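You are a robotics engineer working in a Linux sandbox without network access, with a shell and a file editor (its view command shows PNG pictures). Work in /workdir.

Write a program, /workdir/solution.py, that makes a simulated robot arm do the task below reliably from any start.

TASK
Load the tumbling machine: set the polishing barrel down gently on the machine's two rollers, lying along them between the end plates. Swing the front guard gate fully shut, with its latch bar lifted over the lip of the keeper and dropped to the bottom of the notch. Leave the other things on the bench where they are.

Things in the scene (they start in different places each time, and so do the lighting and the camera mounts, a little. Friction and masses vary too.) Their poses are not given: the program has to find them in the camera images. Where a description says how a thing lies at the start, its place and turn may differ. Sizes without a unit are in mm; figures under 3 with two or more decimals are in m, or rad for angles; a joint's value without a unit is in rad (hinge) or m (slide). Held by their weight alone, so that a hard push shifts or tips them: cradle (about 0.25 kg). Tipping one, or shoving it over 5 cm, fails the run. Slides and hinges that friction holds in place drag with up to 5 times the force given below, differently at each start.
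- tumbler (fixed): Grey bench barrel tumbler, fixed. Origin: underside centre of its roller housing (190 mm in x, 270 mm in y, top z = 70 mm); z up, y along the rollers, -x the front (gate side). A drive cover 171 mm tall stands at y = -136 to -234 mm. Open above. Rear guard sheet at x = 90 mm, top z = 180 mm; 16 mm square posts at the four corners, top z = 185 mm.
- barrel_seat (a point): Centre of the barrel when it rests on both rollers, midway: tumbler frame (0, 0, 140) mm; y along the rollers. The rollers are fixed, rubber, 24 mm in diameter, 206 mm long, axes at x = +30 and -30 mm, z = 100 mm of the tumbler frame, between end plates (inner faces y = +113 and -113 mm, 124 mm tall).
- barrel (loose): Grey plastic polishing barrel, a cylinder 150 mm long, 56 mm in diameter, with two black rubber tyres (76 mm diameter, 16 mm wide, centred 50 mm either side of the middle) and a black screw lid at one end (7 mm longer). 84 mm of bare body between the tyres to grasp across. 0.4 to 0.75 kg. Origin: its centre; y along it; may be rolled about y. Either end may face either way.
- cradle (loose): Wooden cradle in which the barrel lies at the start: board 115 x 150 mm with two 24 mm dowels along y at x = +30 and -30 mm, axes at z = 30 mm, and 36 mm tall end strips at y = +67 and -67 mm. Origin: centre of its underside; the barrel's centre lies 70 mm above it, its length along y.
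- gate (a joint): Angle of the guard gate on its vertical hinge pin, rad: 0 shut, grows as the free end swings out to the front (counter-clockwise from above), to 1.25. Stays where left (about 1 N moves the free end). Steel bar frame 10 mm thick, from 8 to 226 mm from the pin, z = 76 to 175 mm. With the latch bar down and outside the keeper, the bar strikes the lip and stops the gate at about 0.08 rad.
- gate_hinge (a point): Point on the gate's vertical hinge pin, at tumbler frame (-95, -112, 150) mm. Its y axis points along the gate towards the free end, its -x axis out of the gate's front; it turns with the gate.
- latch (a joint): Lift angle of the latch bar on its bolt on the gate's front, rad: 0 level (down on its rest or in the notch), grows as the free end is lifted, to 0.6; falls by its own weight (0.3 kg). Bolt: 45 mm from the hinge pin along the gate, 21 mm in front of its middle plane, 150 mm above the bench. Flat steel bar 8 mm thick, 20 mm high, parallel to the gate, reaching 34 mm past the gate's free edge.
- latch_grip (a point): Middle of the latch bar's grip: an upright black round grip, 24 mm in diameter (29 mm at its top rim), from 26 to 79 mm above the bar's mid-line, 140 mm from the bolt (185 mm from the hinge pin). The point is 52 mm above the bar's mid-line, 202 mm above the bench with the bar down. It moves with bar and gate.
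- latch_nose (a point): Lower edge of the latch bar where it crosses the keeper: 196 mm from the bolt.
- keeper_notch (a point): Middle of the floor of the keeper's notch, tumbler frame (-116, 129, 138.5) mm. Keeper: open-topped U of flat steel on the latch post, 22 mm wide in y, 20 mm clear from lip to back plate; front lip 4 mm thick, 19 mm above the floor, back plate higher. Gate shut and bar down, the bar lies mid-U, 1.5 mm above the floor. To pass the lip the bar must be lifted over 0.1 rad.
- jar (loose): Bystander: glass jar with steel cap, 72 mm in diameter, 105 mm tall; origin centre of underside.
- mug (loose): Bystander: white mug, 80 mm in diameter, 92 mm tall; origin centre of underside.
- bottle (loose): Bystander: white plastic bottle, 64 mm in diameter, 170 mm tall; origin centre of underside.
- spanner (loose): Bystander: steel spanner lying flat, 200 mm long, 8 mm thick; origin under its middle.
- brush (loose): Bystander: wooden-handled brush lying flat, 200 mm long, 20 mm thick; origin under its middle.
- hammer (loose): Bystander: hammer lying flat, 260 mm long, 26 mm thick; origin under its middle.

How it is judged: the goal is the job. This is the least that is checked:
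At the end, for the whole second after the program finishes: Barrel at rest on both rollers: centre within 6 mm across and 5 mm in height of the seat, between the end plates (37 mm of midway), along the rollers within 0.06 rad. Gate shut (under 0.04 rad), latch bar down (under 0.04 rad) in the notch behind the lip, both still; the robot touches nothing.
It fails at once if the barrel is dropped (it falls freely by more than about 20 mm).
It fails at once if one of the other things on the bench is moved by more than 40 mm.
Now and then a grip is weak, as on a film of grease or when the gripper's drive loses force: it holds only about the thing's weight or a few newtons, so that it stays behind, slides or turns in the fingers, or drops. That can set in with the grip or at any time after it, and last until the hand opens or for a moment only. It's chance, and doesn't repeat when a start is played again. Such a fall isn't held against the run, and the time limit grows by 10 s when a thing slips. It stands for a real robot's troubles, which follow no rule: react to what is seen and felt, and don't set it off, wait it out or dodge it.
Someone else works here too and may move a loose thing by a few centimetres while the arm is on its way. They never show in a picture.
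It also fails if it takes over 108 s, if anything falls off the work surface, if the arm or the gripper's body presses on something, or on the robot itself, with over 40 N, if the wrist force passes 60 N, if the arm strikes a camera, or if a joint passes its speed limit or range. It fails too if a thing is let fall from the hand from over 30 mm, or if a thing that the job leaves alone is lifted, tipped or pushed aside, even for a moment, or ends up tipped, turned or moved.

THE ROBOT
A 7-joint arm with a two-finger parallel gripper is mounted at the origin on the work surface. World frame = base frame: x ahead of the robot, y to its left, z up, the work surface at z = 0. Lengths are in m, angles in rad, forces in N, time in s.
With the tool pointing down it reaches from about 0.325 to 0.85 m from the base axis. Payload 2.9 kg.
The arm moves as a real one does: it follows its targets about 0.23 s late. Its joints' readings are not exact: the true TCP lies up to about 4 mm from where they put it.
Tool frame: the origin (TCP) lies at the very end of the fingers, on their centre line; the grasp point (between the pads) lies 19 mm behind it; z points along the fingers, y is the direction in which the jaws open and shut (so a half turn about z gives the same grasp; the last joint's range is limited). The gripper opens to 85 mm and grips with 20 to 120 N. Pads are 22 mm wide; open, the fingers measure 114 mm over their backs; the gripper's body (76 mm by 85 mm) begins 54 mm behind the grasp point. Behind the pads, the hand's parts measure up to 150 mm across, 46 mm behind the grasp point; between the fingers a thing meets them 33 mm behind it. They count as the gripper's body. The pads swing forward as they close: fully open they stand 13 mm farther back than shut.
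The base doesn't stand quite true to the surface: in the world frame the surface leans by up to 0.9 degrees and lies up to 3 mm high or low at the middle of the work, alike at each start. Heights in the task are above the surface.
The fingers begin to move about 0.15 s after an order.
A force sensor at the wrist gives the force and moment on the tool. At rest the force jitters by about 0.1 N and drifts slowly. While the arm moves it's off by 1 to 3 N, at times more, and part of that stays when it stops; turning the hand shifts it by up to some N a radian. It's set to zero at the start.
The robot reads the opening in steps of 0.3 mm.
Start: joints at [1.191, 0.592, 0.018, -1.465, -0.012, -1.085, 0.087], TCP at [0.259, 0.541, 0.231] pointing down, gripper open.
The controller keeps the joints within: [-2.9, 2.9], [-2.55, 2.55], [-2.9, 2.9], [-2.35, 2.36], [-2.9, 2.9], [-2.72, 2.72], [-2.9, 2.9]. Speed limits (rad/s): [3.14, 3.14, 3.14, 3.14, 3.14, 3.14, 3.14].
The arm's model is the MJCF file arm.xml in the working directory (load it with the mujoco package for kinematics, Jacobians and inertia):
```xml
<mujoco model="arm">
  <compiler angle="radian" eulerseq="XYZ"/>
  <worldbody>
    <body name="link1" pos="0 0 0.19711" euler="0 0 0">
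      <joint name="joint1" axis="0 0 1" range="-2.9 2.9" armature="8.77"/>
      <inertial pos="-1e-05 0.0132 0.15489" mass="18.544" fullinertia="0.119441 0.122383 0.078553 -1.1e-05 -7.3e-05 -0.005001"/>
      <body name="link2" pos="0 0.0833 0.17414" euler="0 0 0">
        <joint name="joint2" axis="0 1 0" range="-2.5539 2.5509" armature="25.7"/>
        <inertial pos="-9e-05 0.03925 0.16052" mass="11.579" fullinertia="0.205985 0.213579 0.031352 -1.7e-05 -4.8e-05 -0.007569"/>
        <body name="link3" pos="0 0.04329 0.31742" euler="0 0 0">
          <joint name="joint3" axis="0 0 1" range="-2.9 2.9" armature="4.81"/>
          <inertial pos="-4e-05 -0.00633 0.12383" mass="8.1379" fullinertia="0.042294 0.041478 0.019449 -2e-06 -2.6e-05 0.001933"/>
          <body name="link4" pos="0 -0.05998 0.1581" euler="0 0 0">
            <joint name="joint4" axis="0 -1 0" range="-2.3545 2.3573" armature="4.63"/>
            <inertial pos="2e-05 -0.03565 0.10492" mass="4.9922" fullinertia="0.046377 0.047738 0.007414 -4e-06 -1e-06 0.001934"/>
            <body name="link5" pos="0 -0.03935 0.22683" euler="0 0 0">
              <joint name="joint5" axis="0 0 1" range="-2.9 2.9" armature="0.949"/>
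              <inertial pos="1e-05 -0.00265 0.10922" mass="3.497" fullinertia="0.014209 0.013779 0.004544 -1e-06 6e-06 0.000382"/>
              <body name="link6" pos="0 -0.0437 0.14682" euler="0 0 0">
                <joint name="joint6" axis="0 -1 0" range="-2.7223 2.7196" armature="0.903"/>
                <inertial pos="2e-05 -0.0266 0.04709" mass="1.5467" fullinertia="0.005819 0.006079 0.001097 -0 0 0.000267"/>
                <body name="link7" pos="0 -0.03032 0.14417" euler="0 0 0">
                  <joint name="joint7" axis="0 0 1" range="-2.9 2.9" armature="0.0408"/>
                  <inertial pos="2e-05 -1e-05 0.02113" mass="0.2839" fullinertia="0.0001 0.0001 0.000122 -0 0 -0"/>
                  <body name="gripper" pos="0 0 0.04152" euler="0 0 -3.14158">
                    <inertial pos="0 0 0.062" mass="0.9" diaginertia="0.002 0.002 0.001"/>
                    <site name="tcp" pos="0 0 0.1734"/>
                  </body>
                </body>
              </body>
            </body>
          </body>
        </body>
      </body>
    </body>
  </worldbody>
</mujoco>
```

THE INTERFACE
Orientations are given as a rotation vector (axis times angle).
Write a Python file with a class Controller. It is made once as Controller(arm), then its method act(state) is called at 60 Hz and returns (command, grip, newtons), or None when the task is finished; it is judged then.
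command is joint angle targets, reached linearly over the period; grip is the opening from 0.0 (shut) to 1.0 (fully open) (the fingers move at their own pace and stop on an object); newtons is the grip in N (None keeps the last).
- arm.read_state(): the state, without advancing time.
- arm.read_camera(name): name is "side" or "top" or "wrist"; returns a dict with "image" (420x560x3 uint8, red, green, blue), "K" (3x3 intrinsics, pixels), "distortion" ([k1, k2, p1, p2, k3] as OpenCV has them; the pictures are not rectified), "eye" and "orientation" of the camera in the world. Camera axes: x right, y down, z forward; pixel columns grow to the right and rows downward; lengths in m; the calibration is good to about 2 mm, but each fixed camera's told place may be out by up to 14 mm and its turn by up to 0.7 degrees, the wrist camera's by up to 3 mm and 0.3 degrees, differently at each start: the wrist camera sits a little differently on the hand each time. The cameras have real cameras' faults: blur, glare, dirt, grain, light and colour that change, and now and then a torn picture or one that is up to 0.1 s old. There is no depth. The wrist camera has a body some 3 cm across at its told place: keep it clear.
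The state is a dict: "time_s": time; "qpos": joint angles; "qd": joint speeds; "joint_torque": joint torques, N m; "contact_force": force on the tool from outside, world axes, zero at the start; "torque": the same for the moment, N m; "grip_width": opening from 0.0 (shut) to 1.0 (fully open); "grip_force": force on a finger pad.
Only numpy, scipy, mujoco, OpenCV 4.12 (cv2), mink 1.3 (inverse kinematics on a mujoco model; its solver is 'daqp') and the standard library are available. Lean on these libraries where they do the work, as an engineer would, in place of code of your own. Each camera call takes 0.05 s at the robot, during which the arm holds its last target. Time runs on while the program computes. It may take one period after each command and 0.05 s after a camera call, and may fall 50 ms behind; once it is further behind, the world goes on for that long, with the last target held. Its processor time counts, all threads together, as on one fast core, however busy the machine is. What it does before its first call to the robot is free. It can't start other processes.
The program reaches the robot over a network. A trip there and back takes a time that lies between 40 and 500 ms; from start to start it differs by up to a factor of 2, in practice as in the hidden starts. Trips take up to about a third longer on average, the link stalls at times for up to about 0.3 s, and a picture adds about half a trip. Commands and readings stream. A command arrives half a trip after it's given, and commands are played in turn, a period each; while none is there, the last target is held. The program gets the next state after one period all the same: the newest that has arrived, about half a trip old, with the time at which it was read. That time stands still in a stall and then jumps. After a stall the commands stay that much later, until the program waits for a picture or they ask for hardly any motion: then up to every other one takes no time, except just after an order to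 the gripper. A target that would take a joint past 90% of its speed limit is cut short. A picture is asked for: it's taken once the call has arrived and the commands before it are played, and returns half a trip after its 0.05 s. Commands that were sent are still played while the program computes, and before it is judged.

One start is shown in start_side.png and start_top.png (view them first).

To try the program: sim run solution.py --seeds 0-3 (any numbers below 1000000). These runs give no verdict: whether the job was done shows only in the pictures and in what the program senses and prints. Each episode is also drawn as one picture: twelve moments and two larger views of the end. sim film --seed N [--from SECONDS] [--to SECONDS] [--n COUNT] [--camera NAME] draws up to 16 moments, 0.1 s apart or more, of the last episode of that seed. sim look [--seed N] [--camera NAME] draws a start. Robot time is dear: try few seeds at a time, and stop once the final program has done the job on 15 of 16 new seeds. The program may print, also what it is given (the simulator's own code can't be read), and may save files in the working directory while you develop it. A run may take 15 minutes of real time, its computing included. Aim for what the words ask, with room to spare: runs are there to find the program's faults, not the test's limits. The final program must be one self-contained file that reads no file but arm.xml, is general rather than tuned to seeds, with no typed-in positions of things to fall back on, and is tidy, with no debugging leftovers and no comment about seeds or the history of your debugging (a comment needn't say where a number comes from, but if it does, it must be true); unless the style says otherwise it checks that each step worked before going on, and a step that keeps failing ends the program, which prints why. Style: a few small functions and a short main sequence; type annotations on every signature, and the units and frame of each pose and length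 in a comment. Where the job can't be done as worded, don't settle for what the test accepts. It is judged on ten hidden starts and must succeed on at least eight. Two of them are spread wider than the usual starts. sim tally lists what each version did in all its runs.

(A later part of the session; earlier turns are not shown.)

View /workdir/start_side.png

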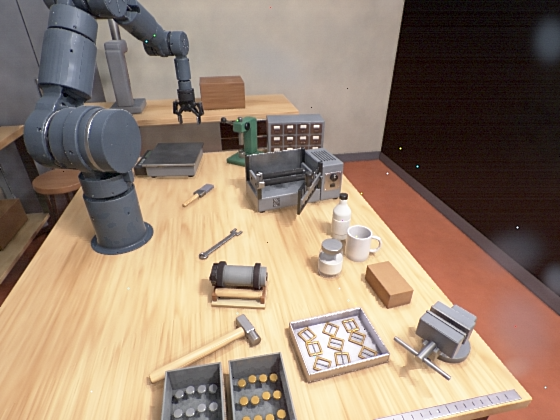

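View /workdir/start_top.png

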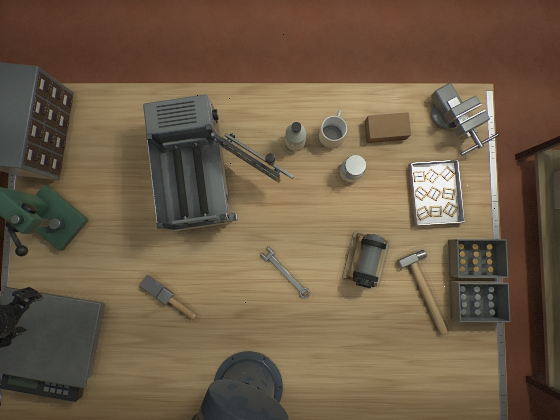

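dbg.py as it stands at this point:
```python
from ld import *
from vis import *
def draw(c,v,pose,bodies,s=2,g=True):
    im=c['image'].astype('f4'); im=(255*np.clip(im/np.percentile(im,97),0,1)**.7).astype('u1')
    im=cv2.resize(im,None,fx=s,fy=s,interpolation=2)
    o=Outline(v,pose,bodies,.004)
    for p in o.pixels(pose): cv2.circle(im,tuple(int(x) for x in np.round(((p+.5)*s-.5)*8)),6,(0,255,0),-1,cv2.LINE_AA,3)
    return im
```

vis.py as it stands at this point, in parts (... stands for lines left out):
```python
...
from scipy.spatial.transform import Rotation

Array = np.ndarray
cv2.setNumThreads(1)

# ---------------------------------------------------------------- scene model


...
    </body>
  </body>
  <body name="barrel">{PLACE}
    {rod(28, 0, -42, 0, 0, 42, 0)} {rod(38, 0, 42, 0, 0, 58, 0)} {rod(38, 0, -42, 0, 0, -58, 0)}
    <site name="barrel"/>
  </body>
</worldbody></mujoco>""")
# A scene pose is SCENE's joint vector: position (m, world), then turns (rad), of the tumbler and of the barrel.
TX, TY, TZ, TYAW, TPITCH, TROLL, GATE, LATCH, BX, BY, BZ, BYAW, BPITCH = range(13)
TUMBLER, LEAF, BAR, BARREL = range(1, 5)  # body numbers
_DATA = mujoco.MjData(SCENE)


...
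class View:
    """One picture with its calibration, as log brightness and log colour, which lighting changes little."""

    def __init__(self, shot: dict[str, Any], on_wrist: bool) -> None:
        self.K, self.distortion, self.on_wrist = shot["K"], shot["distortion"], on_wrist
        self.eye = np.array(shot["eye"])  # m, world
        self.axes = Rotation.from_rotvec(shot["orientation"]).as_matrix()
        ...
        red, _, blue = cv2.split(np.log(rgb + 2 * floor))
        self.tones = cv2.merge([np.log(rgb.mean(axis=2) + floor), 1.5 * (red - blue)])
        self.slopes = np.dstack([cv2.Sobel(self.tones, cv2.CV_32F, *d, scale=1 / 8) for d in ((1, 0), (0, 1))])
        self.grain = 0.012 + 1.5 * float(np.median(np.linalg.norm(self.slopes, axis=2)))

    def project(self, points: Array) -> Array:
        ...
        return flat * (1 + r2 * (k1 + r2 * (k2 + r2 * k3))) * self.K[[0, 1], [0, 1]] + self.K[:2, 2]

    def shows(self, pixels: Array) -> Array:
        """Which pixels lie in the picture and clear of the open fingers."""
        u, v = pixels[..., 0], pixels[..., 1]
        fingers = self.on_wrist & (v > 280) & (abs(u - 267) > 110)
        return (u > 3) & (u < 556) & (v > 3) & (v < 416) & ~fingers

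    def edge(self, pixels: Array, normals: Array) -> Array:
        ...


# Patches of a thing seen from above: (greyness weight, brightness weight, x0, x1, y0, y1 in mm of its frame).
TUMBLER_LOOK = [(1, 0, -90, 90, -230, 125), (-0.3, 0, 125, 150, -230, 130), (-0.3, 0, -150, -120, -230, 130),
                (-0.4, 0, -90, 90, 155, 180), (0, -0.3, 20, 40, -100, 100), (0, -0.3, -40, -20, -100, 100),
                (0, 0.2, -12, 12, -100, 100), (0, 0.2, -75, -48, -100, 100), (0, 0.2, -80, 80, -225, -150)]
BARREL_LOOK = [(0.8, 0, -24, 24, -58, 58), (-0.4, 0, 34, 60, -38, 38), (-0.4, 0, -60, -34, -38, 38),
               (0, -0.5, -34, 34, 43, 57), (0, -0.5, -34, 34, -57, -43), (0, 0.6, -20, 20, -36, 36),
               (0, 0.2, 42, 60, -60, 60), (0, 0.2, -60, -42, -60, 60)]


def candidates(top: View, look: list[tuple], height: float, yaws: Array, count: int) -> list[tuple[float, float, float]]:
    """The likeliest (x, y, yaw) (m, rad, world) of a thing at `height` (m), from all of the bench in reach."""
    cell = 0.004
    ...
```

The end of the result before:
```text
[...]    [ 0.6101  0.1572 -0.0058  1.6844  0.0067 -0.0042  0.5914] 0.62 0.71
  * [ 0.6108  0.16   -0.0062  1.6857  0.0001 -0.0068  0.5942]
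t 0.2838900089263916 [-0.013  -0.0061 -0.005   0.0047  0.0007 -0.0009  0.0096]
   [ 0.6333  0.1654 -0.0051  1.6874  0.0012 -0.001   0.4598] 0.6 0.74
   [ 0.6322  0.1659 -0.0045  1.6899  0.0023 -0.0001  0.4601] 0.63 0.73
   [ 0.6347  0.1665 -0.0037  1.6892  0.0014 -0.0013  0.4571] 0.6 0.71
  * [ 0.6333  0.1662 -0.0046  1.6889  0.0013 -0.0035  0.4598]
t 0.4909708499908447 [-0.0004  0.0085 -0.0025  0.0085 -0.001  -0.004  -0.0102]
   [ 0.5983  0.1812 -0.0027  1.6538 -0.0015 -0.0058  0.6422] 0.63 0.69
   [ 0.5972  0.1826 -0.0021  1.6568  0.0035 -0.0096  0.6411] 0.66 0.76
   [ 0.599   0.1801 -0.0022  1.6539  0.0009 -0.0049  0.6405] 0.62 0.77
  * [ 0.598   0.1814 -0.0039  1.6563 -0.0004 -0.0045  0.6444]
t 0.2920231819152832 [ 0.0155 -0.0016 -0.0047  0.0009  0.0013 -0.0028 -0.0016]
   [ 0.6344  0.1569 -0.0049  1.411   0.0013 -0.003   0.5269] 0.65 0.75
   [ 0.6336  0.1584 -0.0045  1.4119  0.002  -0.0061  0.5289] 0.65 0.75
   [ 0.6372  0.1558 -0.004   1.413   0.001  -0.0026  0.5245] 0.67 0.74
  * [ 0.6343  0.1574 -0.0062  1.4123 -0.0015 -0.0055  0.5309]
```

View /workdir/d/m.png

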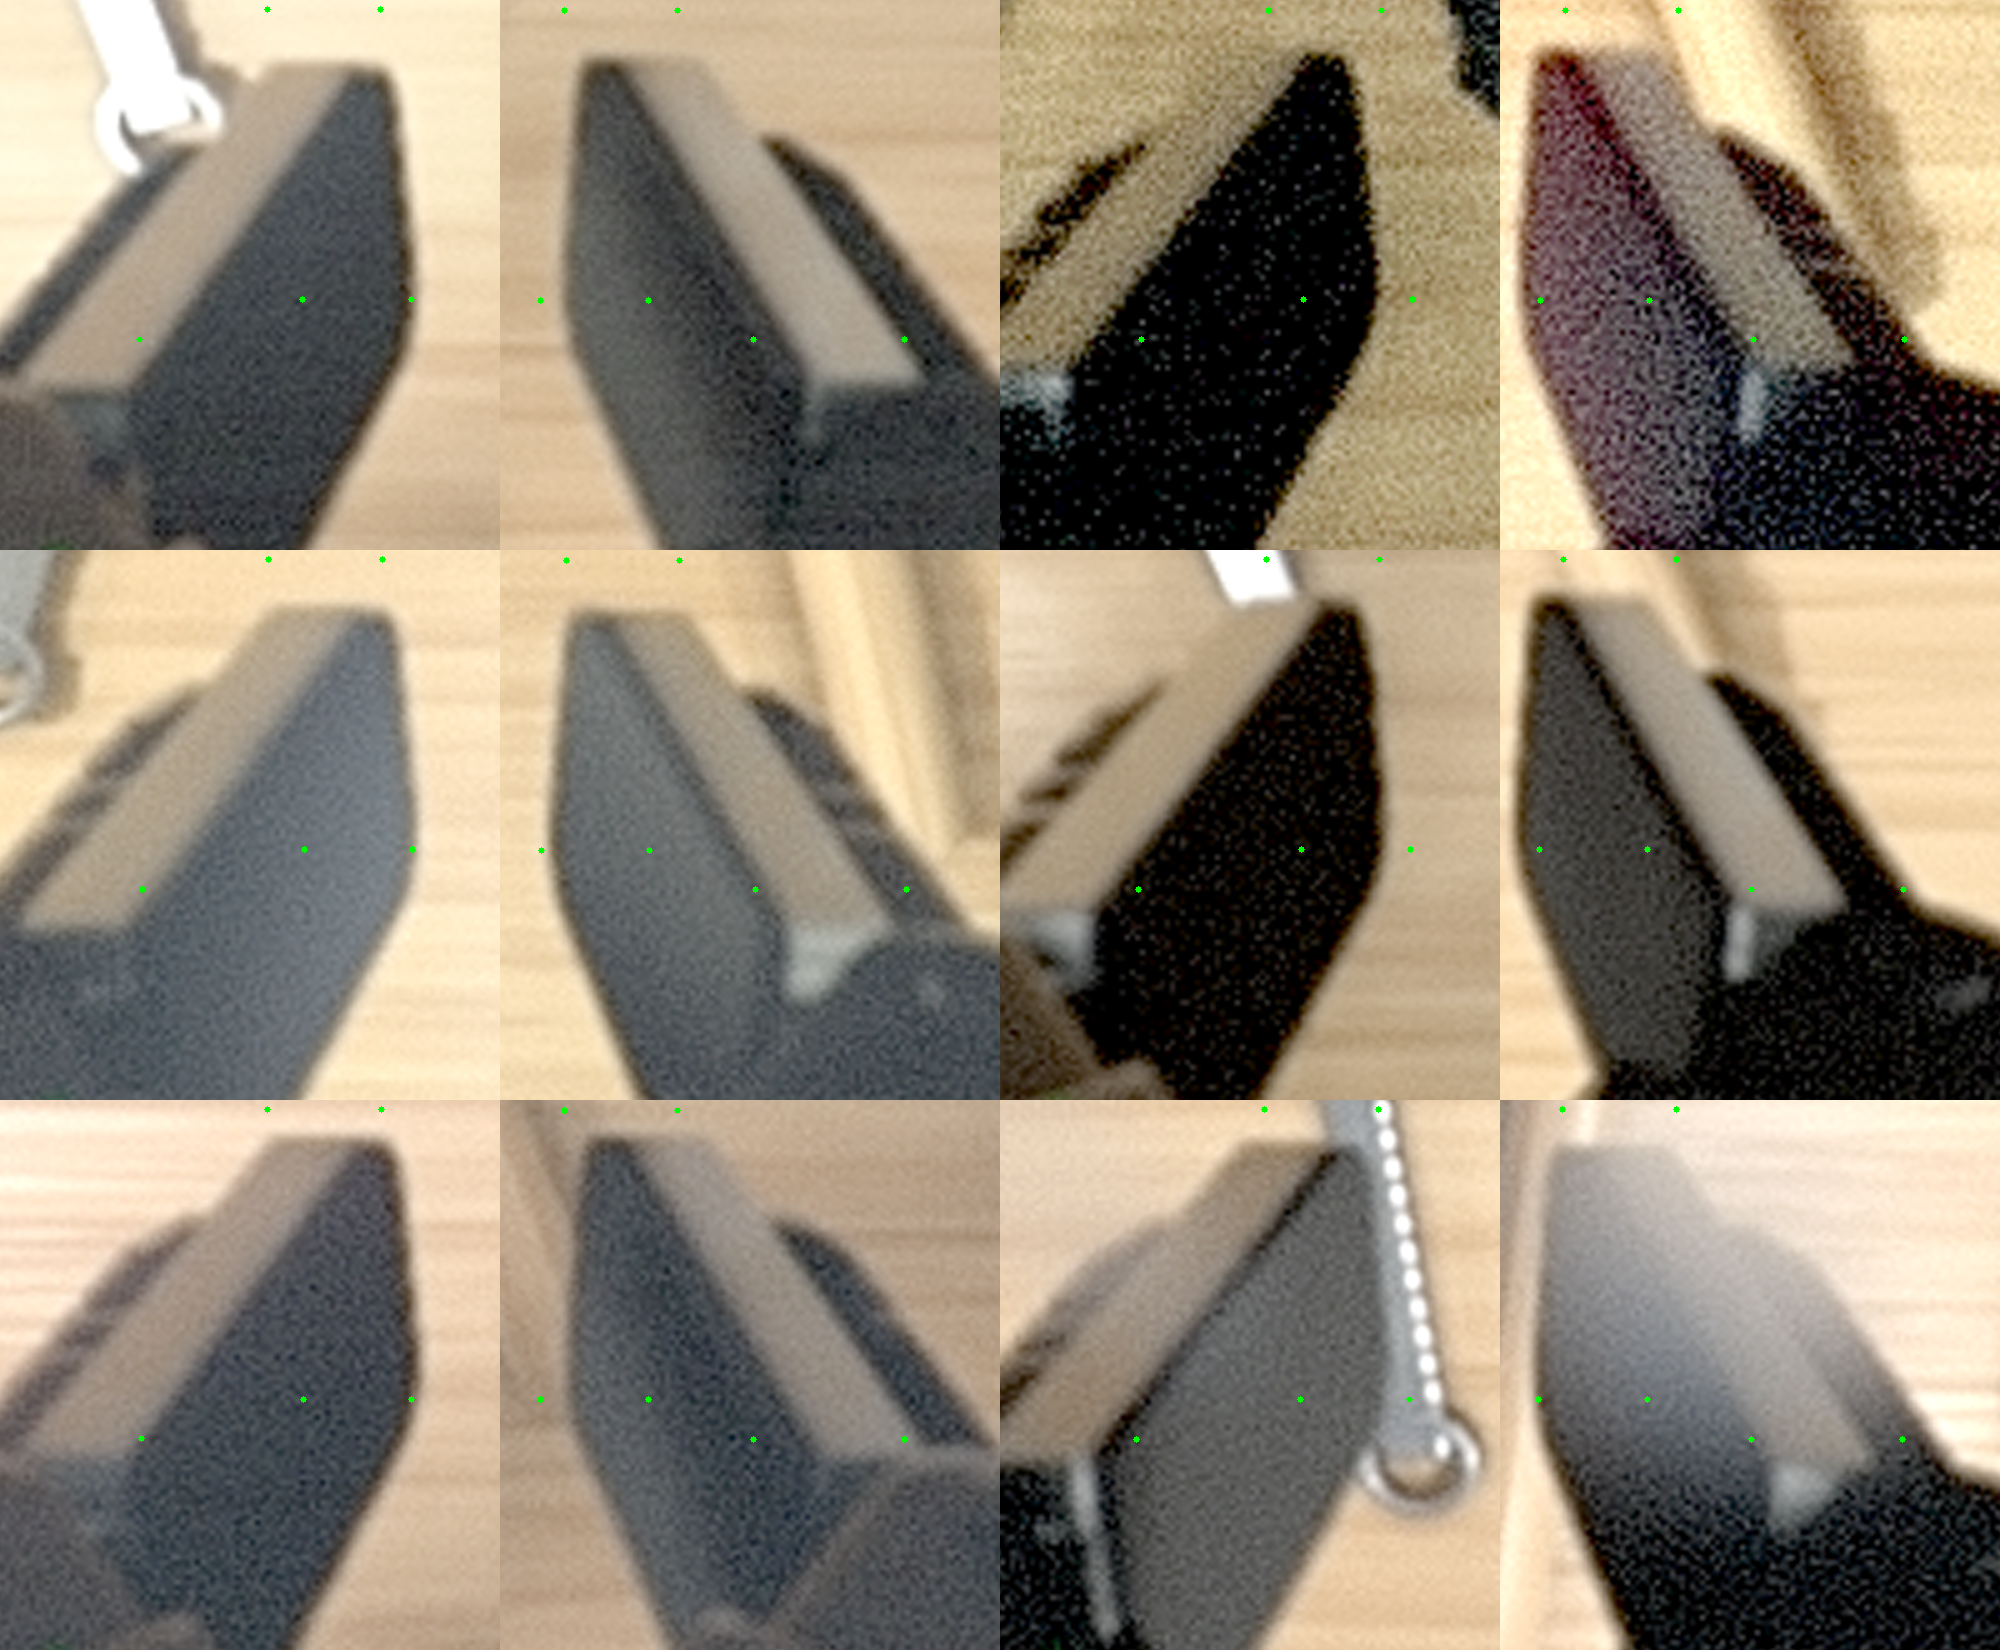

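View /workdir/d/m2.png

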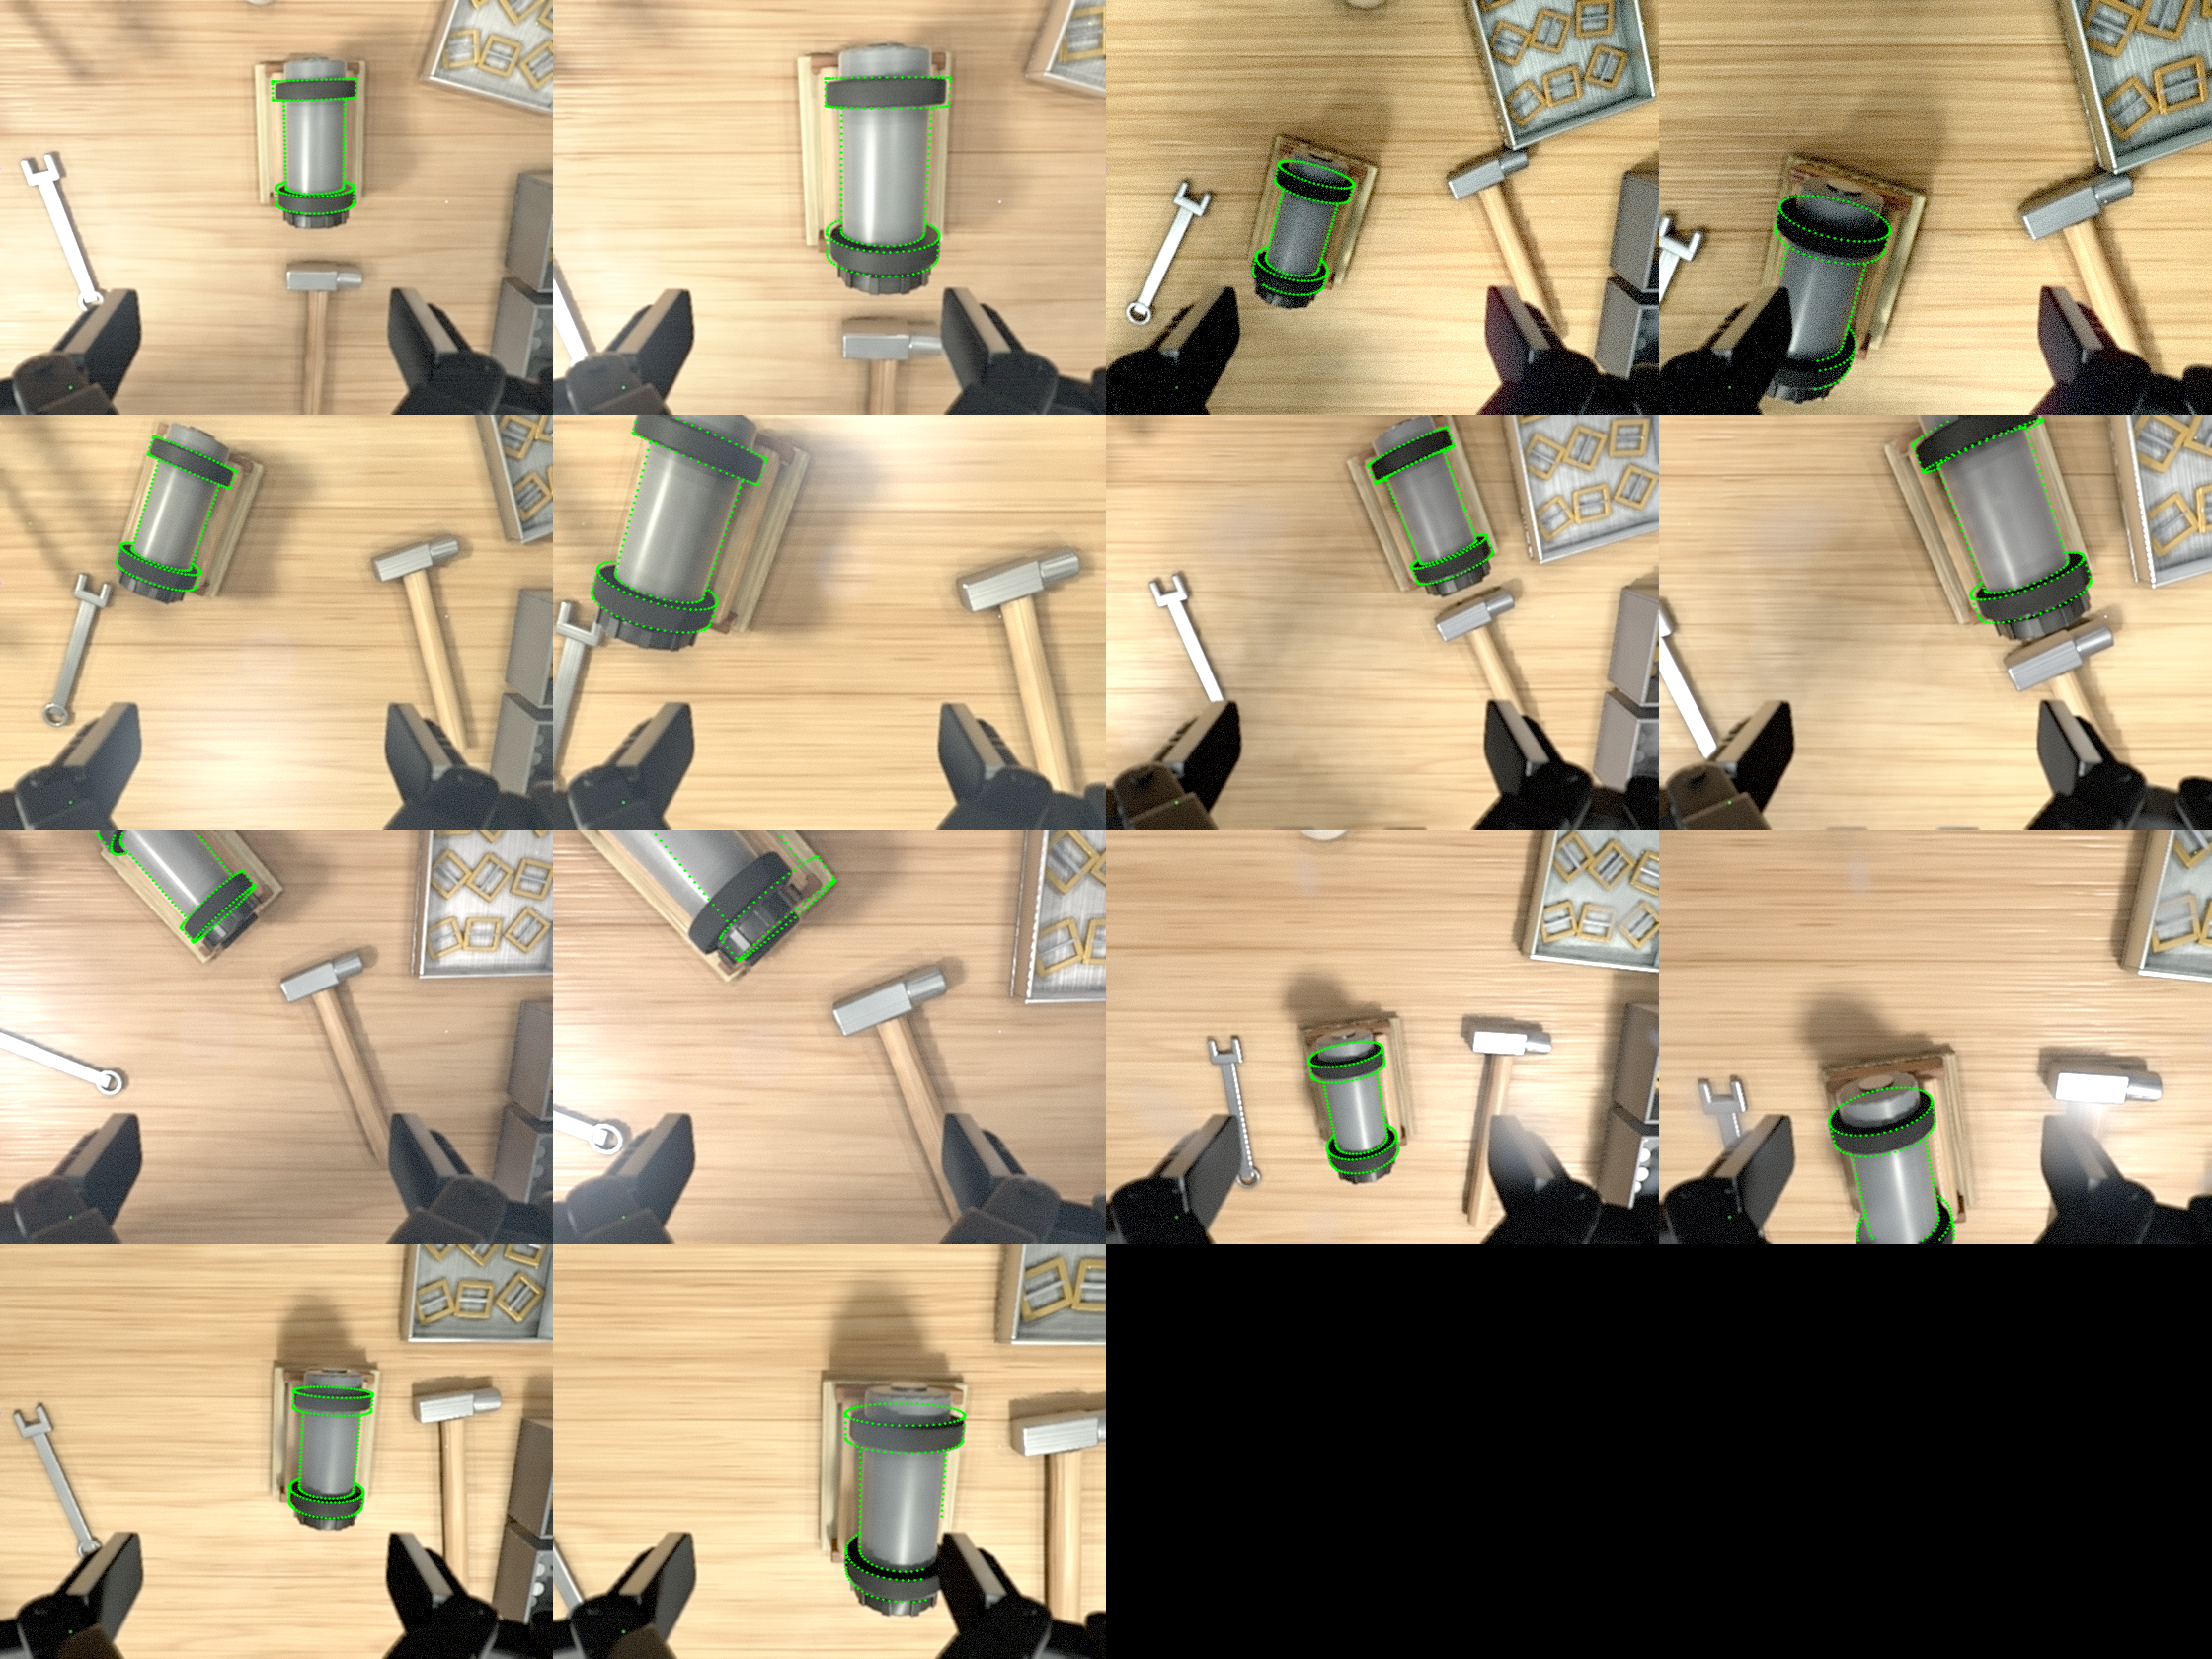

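```bash
cd /workdir; python - <<'E'
s=open('vis.py').read()
s=s.replace('''{rod(38, 0, -42, 0, 0, -58, 0)}
    <site name="barrel"/>
  </body>
''','''{rod(38, 0, -42, 0, 0, -58, 0)}
    {rod(28, 0, 58, 0, 0, 75, 0)} {rod(28, 0, -58, 0, 0, -75, 0)}
    <site name="barrel"/>
  </body>
  <body name="pads" pos="0 0 {PADS_ORIGIN[2]}">{SLIDES}
    {box(-11, 11, 42.5, 50, -50.5, -13)} {box(-11, 11, -50, -42.5, -50.5, -13)}
  </body>
''')
a=s.index('PLACE = ');b=s.index('SCENE = ')
s=s[:a]+'''SLIDES = '<joint type="slide" axis="1 0 0"/><joint type="slide" axis="0 1 0"/><joint type="slide" axis="0 0 1"/>'
PLACE = SLIDES + '<joint axis="0 0 1"/><joint axis="1 0 0"/>'
PADS_ORIGIN = np.array([0, 0, -5.0])  # m: the open pads are modelled in the tool frame, well away from the rest
'''+s[b:]
s=s.replace("BYAW, BPITCH = range(13)","BYAW, BPITCH, PX, PY, PZ = range(16)").replace("BAR, BARREL = range(1, 5)","BAR, BARREL, PADS = range(1, 6)")
s=s.replace('''on_wrist: bool) -> None:
        self.K, self.distortion, self.on_wrist = shot["K"], shot["distortion"], on_wrist''','''opening: float | None = None) -> None:
        self.K, self.distortion = shot["K"], shot["distortion"]
        self.opening = opening  # m between the fingers, if they hide part of the picture''')
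s=s.replace('''        fingers = self.on_wrist & (v > 280) & (abs(u - 267) > 110)
        return (u > 3) & (u < 556) & (v > 3) & (v < 416) & ~fingers''','''        inside = (u > 3) & (u < 556) & (v > 3) & (v < 416)
        return inside if self.opening is None else inside & ((v < 270) | (abs(u - 267) < 1400 * self.opening - 8))''').replace("clear of the open fingers","clear of the fingers")
a=s.index('def candidates');
s=s[:a]+'''def candidates(view: View, look: Array, centre: Array, radius: float, cell: float, yaws: Array,
               count: int) -> list[tuple[float, float, float]]:
    """The likeliest (x, y, yaw) (m, rad, world) of a thing in reach, level with `centre` and within `radius` of it."""
    half = int(np.hypot(abs(look[:, 2:4]).max(), abs(look[:, 4:]).max()) / 1e3 / cell) + 1
    x, y = np.meshgrid(*(c + span(radius + half * cell, cell) for c in centre[:2]), indexing="ij")
    rows = (x[:, 0] > -0.05) & (x[:, 0] < 1.05)
    x, y = x[rows], y[rows]
    pixels = view.project(np.dstack([x, y, np.full_like(x, centre[2])])).astype(np.float32)
    tones = cv2.remap(view.tones, pixels, None, cv2.INTER_LINEAR, borderMode=cv2.BORDER_REPLICATE)
    grey = np.clip(1.4 * (1 - tones[..., 1] / view.wood), 0, 1)
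    a, b = np.mgrid[-half:half + 1, -half:half + 1] * cell * 1e3
    scores = []
    for yaw in yaws:
        u, v = a * np.cos(yaw) + b * np.sin(yaw), b * np.cos(yaw) - a * np.sin(yaw)
        masks = np.array([(u >= x0) & (u <= x1) & (v >= y0) & (v <= y1) for x0, x1, y0, y1 in look[:, 2:]])
        kernels = np.tensordot(look[:, :2].T, masks / masks.sum(axis=(1, 2), keepdims=True), 1).astype(np.float32)
        scores.append(cv2.filter2D(grey, -1, kernels[0]) + cv2.filter2D(tones[..., 0], -1, kernels[1]))
    allowed = (np.hypot(x - centre[0], y - centre[1]) < radius) & (np.hypot(x, y) > 0.26) & view.shows(pixels)
    scores = np.array(scores)
    best, found = np.where(allowed, scores.max(axis=0), -9), []
    for _ in range(count):
        i, j = np.unravel_index(np.argmax(best), best.shape)
        found.append((x[i, j], y[i, j], yaws[np.argmax(scores[:, i, j])]))
        best[np.hypot(x - x[i, j], y - y[i, j]) < 0.04] = -9
    return found


def span(limit: float, step: float) -> Array:
    """Offsets from -limit to limit."""
    return np.arange(-limit, limit + step / 2, step)


def find_gate(view: View, pose: Array) -> Array:
    """The scene pose with the gate at the angle, out of its whole range, that the picture supports best."""
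    tries = [sweep(view, changed(pose, {GATE: angle, LATCH: 0}), [LEAF, BAR], {GATE: span(0.09, 0.006)})
             for angle in np.arange(0.06, 1.3, 0.16)]
    return max(tries, key=lambda p: support(view, p, [LEAF, BAR]))


def spot_tumbler(top: View, pose: Array) -> Array:
    """Find the tumbler roughly in the top picture."""
    tries = []
    for x, y, yaw in candidates(top, TUMBLER_LOOK, np.array([0, 0, 0.11]), REACH, 0.01, span(np.pi, np.pi / 24), 2):
        guess = sweep(top, changed(pose, {TX: x, TY: y, TYAW: yaw}), [TUMBLER],
                      {TX: span(0.018, 0.003), TY: span(0.018, 0.003), TYAW: span(0.1, 0.025)})
        tries.append(refine([top], guess, [TUMBLER], {TX: 0.02, TY: 0.02, TYAW: 0.1}))
    return max(tries, key=lambda p: support(top, p, [TUMBLER]))


def spot_barrel(top: View, pose: Array) -> list[Array]:
    """The likeliest rough places of the barrel in the top picture, best first."""
    found = candidates(top, BARREL_LOOK, np.array([0, 0, 0.085]), REACH, 0.005, span(np.pi / 2, np.pi / 16)[1:], 4)
    return [refine([top], changed(pose, {BX: x, BY: y, BZ: 0.07, BYAW: yaw, BPITCH: 0}), [BARREL],
                   {BX: 0.02, BY: 0.02, BYAW: 0.2}) for x, y, yaw in found]


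def fit_barrel(view: View, pose: Array, rise: float, pitch: float) -> Array:
    """Fit the barrel in a wrist picture from a guess good to 1 cm across, `rise` (m) in height and `pitch` (rad)."""
    pose = sweep(view, pose, [BARREL], {BX: span(0.009, 0.003), BY: span(0.009, 0.003), BZ: span(rise, 0.006),
                                        BYAW: span(0.06, 0.06), BPITCH: span(pitch, 0.1)})
    for _ in range(2):
        pose = refine([view], pose, [BARREL], {BX: 0.01, BY: 0.01, BZ: 0.01, BYAW: 0.1, BPITCH: 0.02 + pitch})
    return pose


def find_barrel(view: View, pose: Array, heights: Sequence[float], pitch: float) -> Array:
    """The barrel in a wrist picture, within 9 cm of the guess and with its centre near one of `heights` (m, world)."""
    guesses = [pose]
    for z in heights:
        centre = np.array([pose[BX], pose[BY], z + 0.02])
        for x, y, yaw in candidates(view, BARREL_LOOK, centre, 0.09, 0.004, span(np.pi / 2, np.pi / 24)[1:], 1):
            guesses.append(changed(pose, {BX: x, BY: y, BZ: z, BYAW: yaw}))
    return max((fit_barrel(view, guess, 0.012, pitch) for guess in guesses), key=lambda p: support(view, p, [BARREL]))


def camera_error(views: Sequence[View]) -> Array:
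    """How far the wrist camera's told place is out (m, tool frame), from the open pads in views set in that frame."""
    pose = sweep(views[-1], np.zeros(SCENE.nq), [PADS], {PX: span(0.005, 0.0005), PY: span(0.004, 0.0005)})
    return refine(views, pose, [PADS], {PX: 0.003, PY: 0.003, PZ: 0.001})[PX:]
'''
s=s.replace("TUMBLER_LOOK = [","TUMBLER_LOOK = np.array([").replace("-225, -150)]","-225, -150)])").replace("BARREL_LOOK = [","BARREL_LOOK = np.array([").replace("-42, -60, 60)]","-42, -60, 60)])")
s=s.replace("cv2.setNumThreads(1)\n","cv2.setNumThreads(1)\nREACH = 0.85  # m from the base axis\n")
s=s.replace("        self.grain =","        self.wood = max(0.15, float(np.percentile(self.tones[::4, ::4, 1], 65)))  # the bench's colour\n        self.grain =")
open('vis.py','w').write(s)
E
cat > t6.py <<'E'
from dbg import *
import copy,time
m=mujoco.MjModel.from_xml_path('arm.xml');dd=mujoco.MjData(m);O=[];O2=[]
LW={TX:.02,TY:.02,TZ:.01,TYAW:.1,TPITCH:.01,TROLL:.01,GATE:.1}
for d in D:
    H=[];V=[];RR=[]
    for k in range(2,7):
        c=d[0][k];v=View(c,.085);dd.qpos[:]=c['st']['qpos'];mujoco.mj_kinematics(m,dd);R=dd.site_xmat[0].reshape(3,3).copy();p=dd.site_xpos[0]
        h=copy.copy(v);h.eye=R.T@(v.eye-p)+PADS_ORIGIN;h.axes=R.T@v.axes;h.opening=None;H.append(h);V.append(v);RR.append(R)
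    print('cam',*[camera_error([h])*1e3 for h in H]); e=camera_error(H);print(e*1e3)
    O.append(draw(d[0][6],H[-1],np.r_[np.zeros(13),e],[PADS],3)[800:1260,150:1450])
    for v,R in zip(V,RR): v.eye=v.eye-R@e
    t=time.time();top=View(d[0][0]);p=spot_tumbler(top,np.zeros(16));t1=time.time();B=spot_barrel(top,p);print(t1-t,time.time()-t1,[round(support(top,b,[4]),2) for b in B]);p=B[0]
    p=sweep(V[0],p,[1],{TX:span(.03,.003),TY:span(.03,.003),TYAW:span(.03,.015)});p=find_gate(V[0],p);p=refine(V[:1],p,[1,2,3],LW)
    for v in V[:3]:
        q=refine([v],p,[1,2,3],LW); print('  ',q[:7],round(support(v,q,[1]),2),round(support(v,q,[2,3]),2))
    for k in (3,4):
        t=time.time();q=find_barrel(V[k],p,[.07],0);print('    B',q[8:13],support(V[k],q,[4]),time.time()-t);O2.append(draw(d[0][k+2],V[k],q,[4],1))
mont(O[:4],1,'d/m.png');mont(O2,4,'d/m2.png')
E
OPENBLAS_NUM_THREADS=1 python t6.py
```

View /workdir/d/m.png

```text
cam [-1.1799  0.999  -0.241 ] [-1.3996  1.8133 -0.2387] [-0.5754  0.8309 -0.2611] [-1.219   0.8016 -0.3697] [-1.1072  1.1013 -0.1045]
[-1.0476  1.0296 -0.9396]
2.2500803470611572 0.9434113502502441 [0.6, 0.19, 0.23, 0.31]
   [ 0.6127  0.1684 -0.004   1.3552  0.0046 -0.0081  0.8842] 0.63 0.7
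   [ 0.6123  0.1686 -0.0032  1.358   0.0032 -0.0082  0.8833] 0.62 0.71
   [ 0.6119  0.1666 -0.0034  1.3566  0.0063 -0.0041  0.8845] 0.64 0.72
    B [ 0.4991 -0.3914  0.0674  1.5988  0.0114] 0.5992035530114284 0.6514875888824463
    B [ 0.4989 -0.3903  0.0664  1.5912  0.0252] 0.6197348883540371 0.6257765293121338
cam [-1.7654 -1.7589 -0.0891] [-0.2359 -1.4008 -0.1636] [-0.7409 -2.4637  0.0016] [-0.0939 -2.2612 -0.1855] [ 1.1368 -0.7826 -0.1079]
[ 0.639  -1.1792 -0.2886]
1.9972240924835205 0.756920337677002 [0.56, 0.25, 0.23, 0.21]
   [ 0.6017  0.2077 -0.0048  1.7641 -0.      0.0004  0.6194] 0.55 0.6
   [ 0.6007  0.2088 -0.0037  1.7657  0.0033 -0.0043  0.6197] 0.6 0.68
   [ 0.6011  0.2062 -0.0043  1.7676  0.0026 -0.0037  0.6203] 0.56 0.71
    B [ 0.4178 -0.2784  0.0783  1.2653  0.0007] 0.44482983454388414 0.5869128704071045
    B [ 0.4099 -0.2719  0.058   1.2792  0.0121] 0.4691719551780019 0.6224732398986816
cam [-2.0024  0.4767 -0.2238] [-1.5663  0.9079 -0.2044] [-1.8273 -0.1145  0.1779] [-1.7751  0.3255 -0.0966] [-1.2814  0.8808 -0.2863]
[-1.9764  0.4818 -0.1987]
1.8223588466644287 0.7383806705474854 [0.5, 0.25, 0.44, 0.2]
   [ 0.583   0.1666 -0.0057  1.3854  0.0087  0.0017  0.669 ] 0.58 0.67
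   [ 0.5821  0.1674 -0.0053  1.3871  0.0094  0.0019  0.6716] 0.6 0.67
   [ 0.5846  0.1668 -0.0046  1.3861  0.0038  0.0003  0.6695] 0.58 0.69
    B [ 0.5392 -0.26    0.0649  1.1873  0.0149] 0.6030505376596366 0.43979501724243164
    B [ 0.5397 -0.2587  0.0655  1.1886  0.0151] 0.5709223860409276 0.5120906829833984
cam [-1.4573 -1.9071  0.2274] [-1.0156 -1.5771  0.0304] [-0.6606 -2.446   0.0812] [-1.0594 -1.8872  0.0216] [-1.0003 -1.4456 -0.2182]
[-1.2381 -1.7421  0.1174]
1.9037771224975586 0.9032127857208252 [0.6, 0.23, 0.24, 0.31]
   [ 0.6128  0.1581 -0.0061  1.6844  0.0015 -0.0056  0.5912] 0.61 0.68
   [ 0.6119  0.1584 -0.0059  1.6853  0.0009 -0.0066  0.5937] 0.63 0.76
   [ 0.6122  0.1568 -0.0058  1.6842  0.0065 -0.0041  0.5917] 0.62 0.71
    B [ 0.5459 -0.4019  0.0674 -1.1504  0.0038] 0.6556146650586211 0.47678351402282715
    B [ 0.5456 -0.4008  0.0652 -1.1727 -0.0075] 0.6101676746135578 0.5749154090881348
cam [-0.6161  1.5615 -0.2575] [ 2.0201  2.3159 -0.0897] [ 0.8898  0.8823 -0.1741] [ 0.0469  0.9299 -0.3144] [ 2.5645  1.6548 -0.0255]
[ 2.2025  1.5997 -0.2713]
2.30676007270813 1.08937406539917 [0.47, 0.22, 0.19, 0.15]
   [ 0.631   0.167  -0.0054  1.6875  0.0013 -0.001   0.4598] 0.6 0.74
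   [ 0.63    0.1675 -0.0048  1.6897  0.002  -0.0001  0.4603] 0.63 0.73
   [ 0.6319  0.166  -0.0039  1.6893  0.0015 -0.0015  0.4573] 0.6 0.71
    B [ 0.595  -0.266   0.0615 -0.8505  0.0167] 0.6051784476928098 0.6201143264770508
    B [ 0.5941 -0.2617  0.0533 -0.8371  0.0087] 0.5699900495388042 0.5709424018859863
cam [-1.4946 -0.8744 -0.043 ] [-0.5749 -0.2399 -0.167 ] [ 1.0917 -1.3627 -0.0161] [-0.6604 -0.6991 -0.2005] [-0.9214 -0.6636 -0.4716]
[-0.8387 -0.9005 -0.4367]
2.3223001956939697 1.0721185207366943 [0.57, 0.21, 0.3, 0.29]
   [ 0.5991  0.1803 -0.0031  1.6537 -0.0014 -0.0057  0.6423] 0.63 0.68
   [ 0.598   0.1817 -0.0025  1.6568  0.0037 -0.0095  0.6409] 0.66 0.76
   [ 0.6002  0.1801 -0.0027  1.6538  0.0013 -0.005   0.6407] 0.62 0.77
    B [ 0.3618 -0.3272  0.0654 -1.4244 -0.0203] 0.683392130033546 0.5849227905273438
    B [ 0.3597 -0.3257  0.0605 -1.4213 -0.0083] 0.6653761666168327 0.6278724670410156
cam [-1.9698  1.5862  0.0033] [-1.6444  2.0233 -0.0685] [-0.8117  0.2057  0.1114] [-0.5567  1.0247 -0.0907] [-2.3914  1.243   0.1256]
[-2.3704  1.2638 -0.0114]
2.222280263900757 0.992182731628418 [0.46, 0.28, 0.19, 0.18]
   [ 0.6368  0.1581 -0.005   1.4109  0.0006 -0.0027  0.5269] 0.65 0.75
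   [ 0.636   0.1596 -0.0045  1.4123  0.0017 -0.0059  0.5286] 0.65 0.75
   [ 0.638   0.1584 -0.004   1.4129  0.0008 -0.0023  0.5247] 0.67 0.74
    B [ 0.4389 -0.4065  0.062   1.541   0.0122] 0.5597665000621601 0.6214745044708252
    B [ 0.4402 -0.4049  0.0652  1.5509  0.0194] 0.5736380592975756 0.5011277198791504
```

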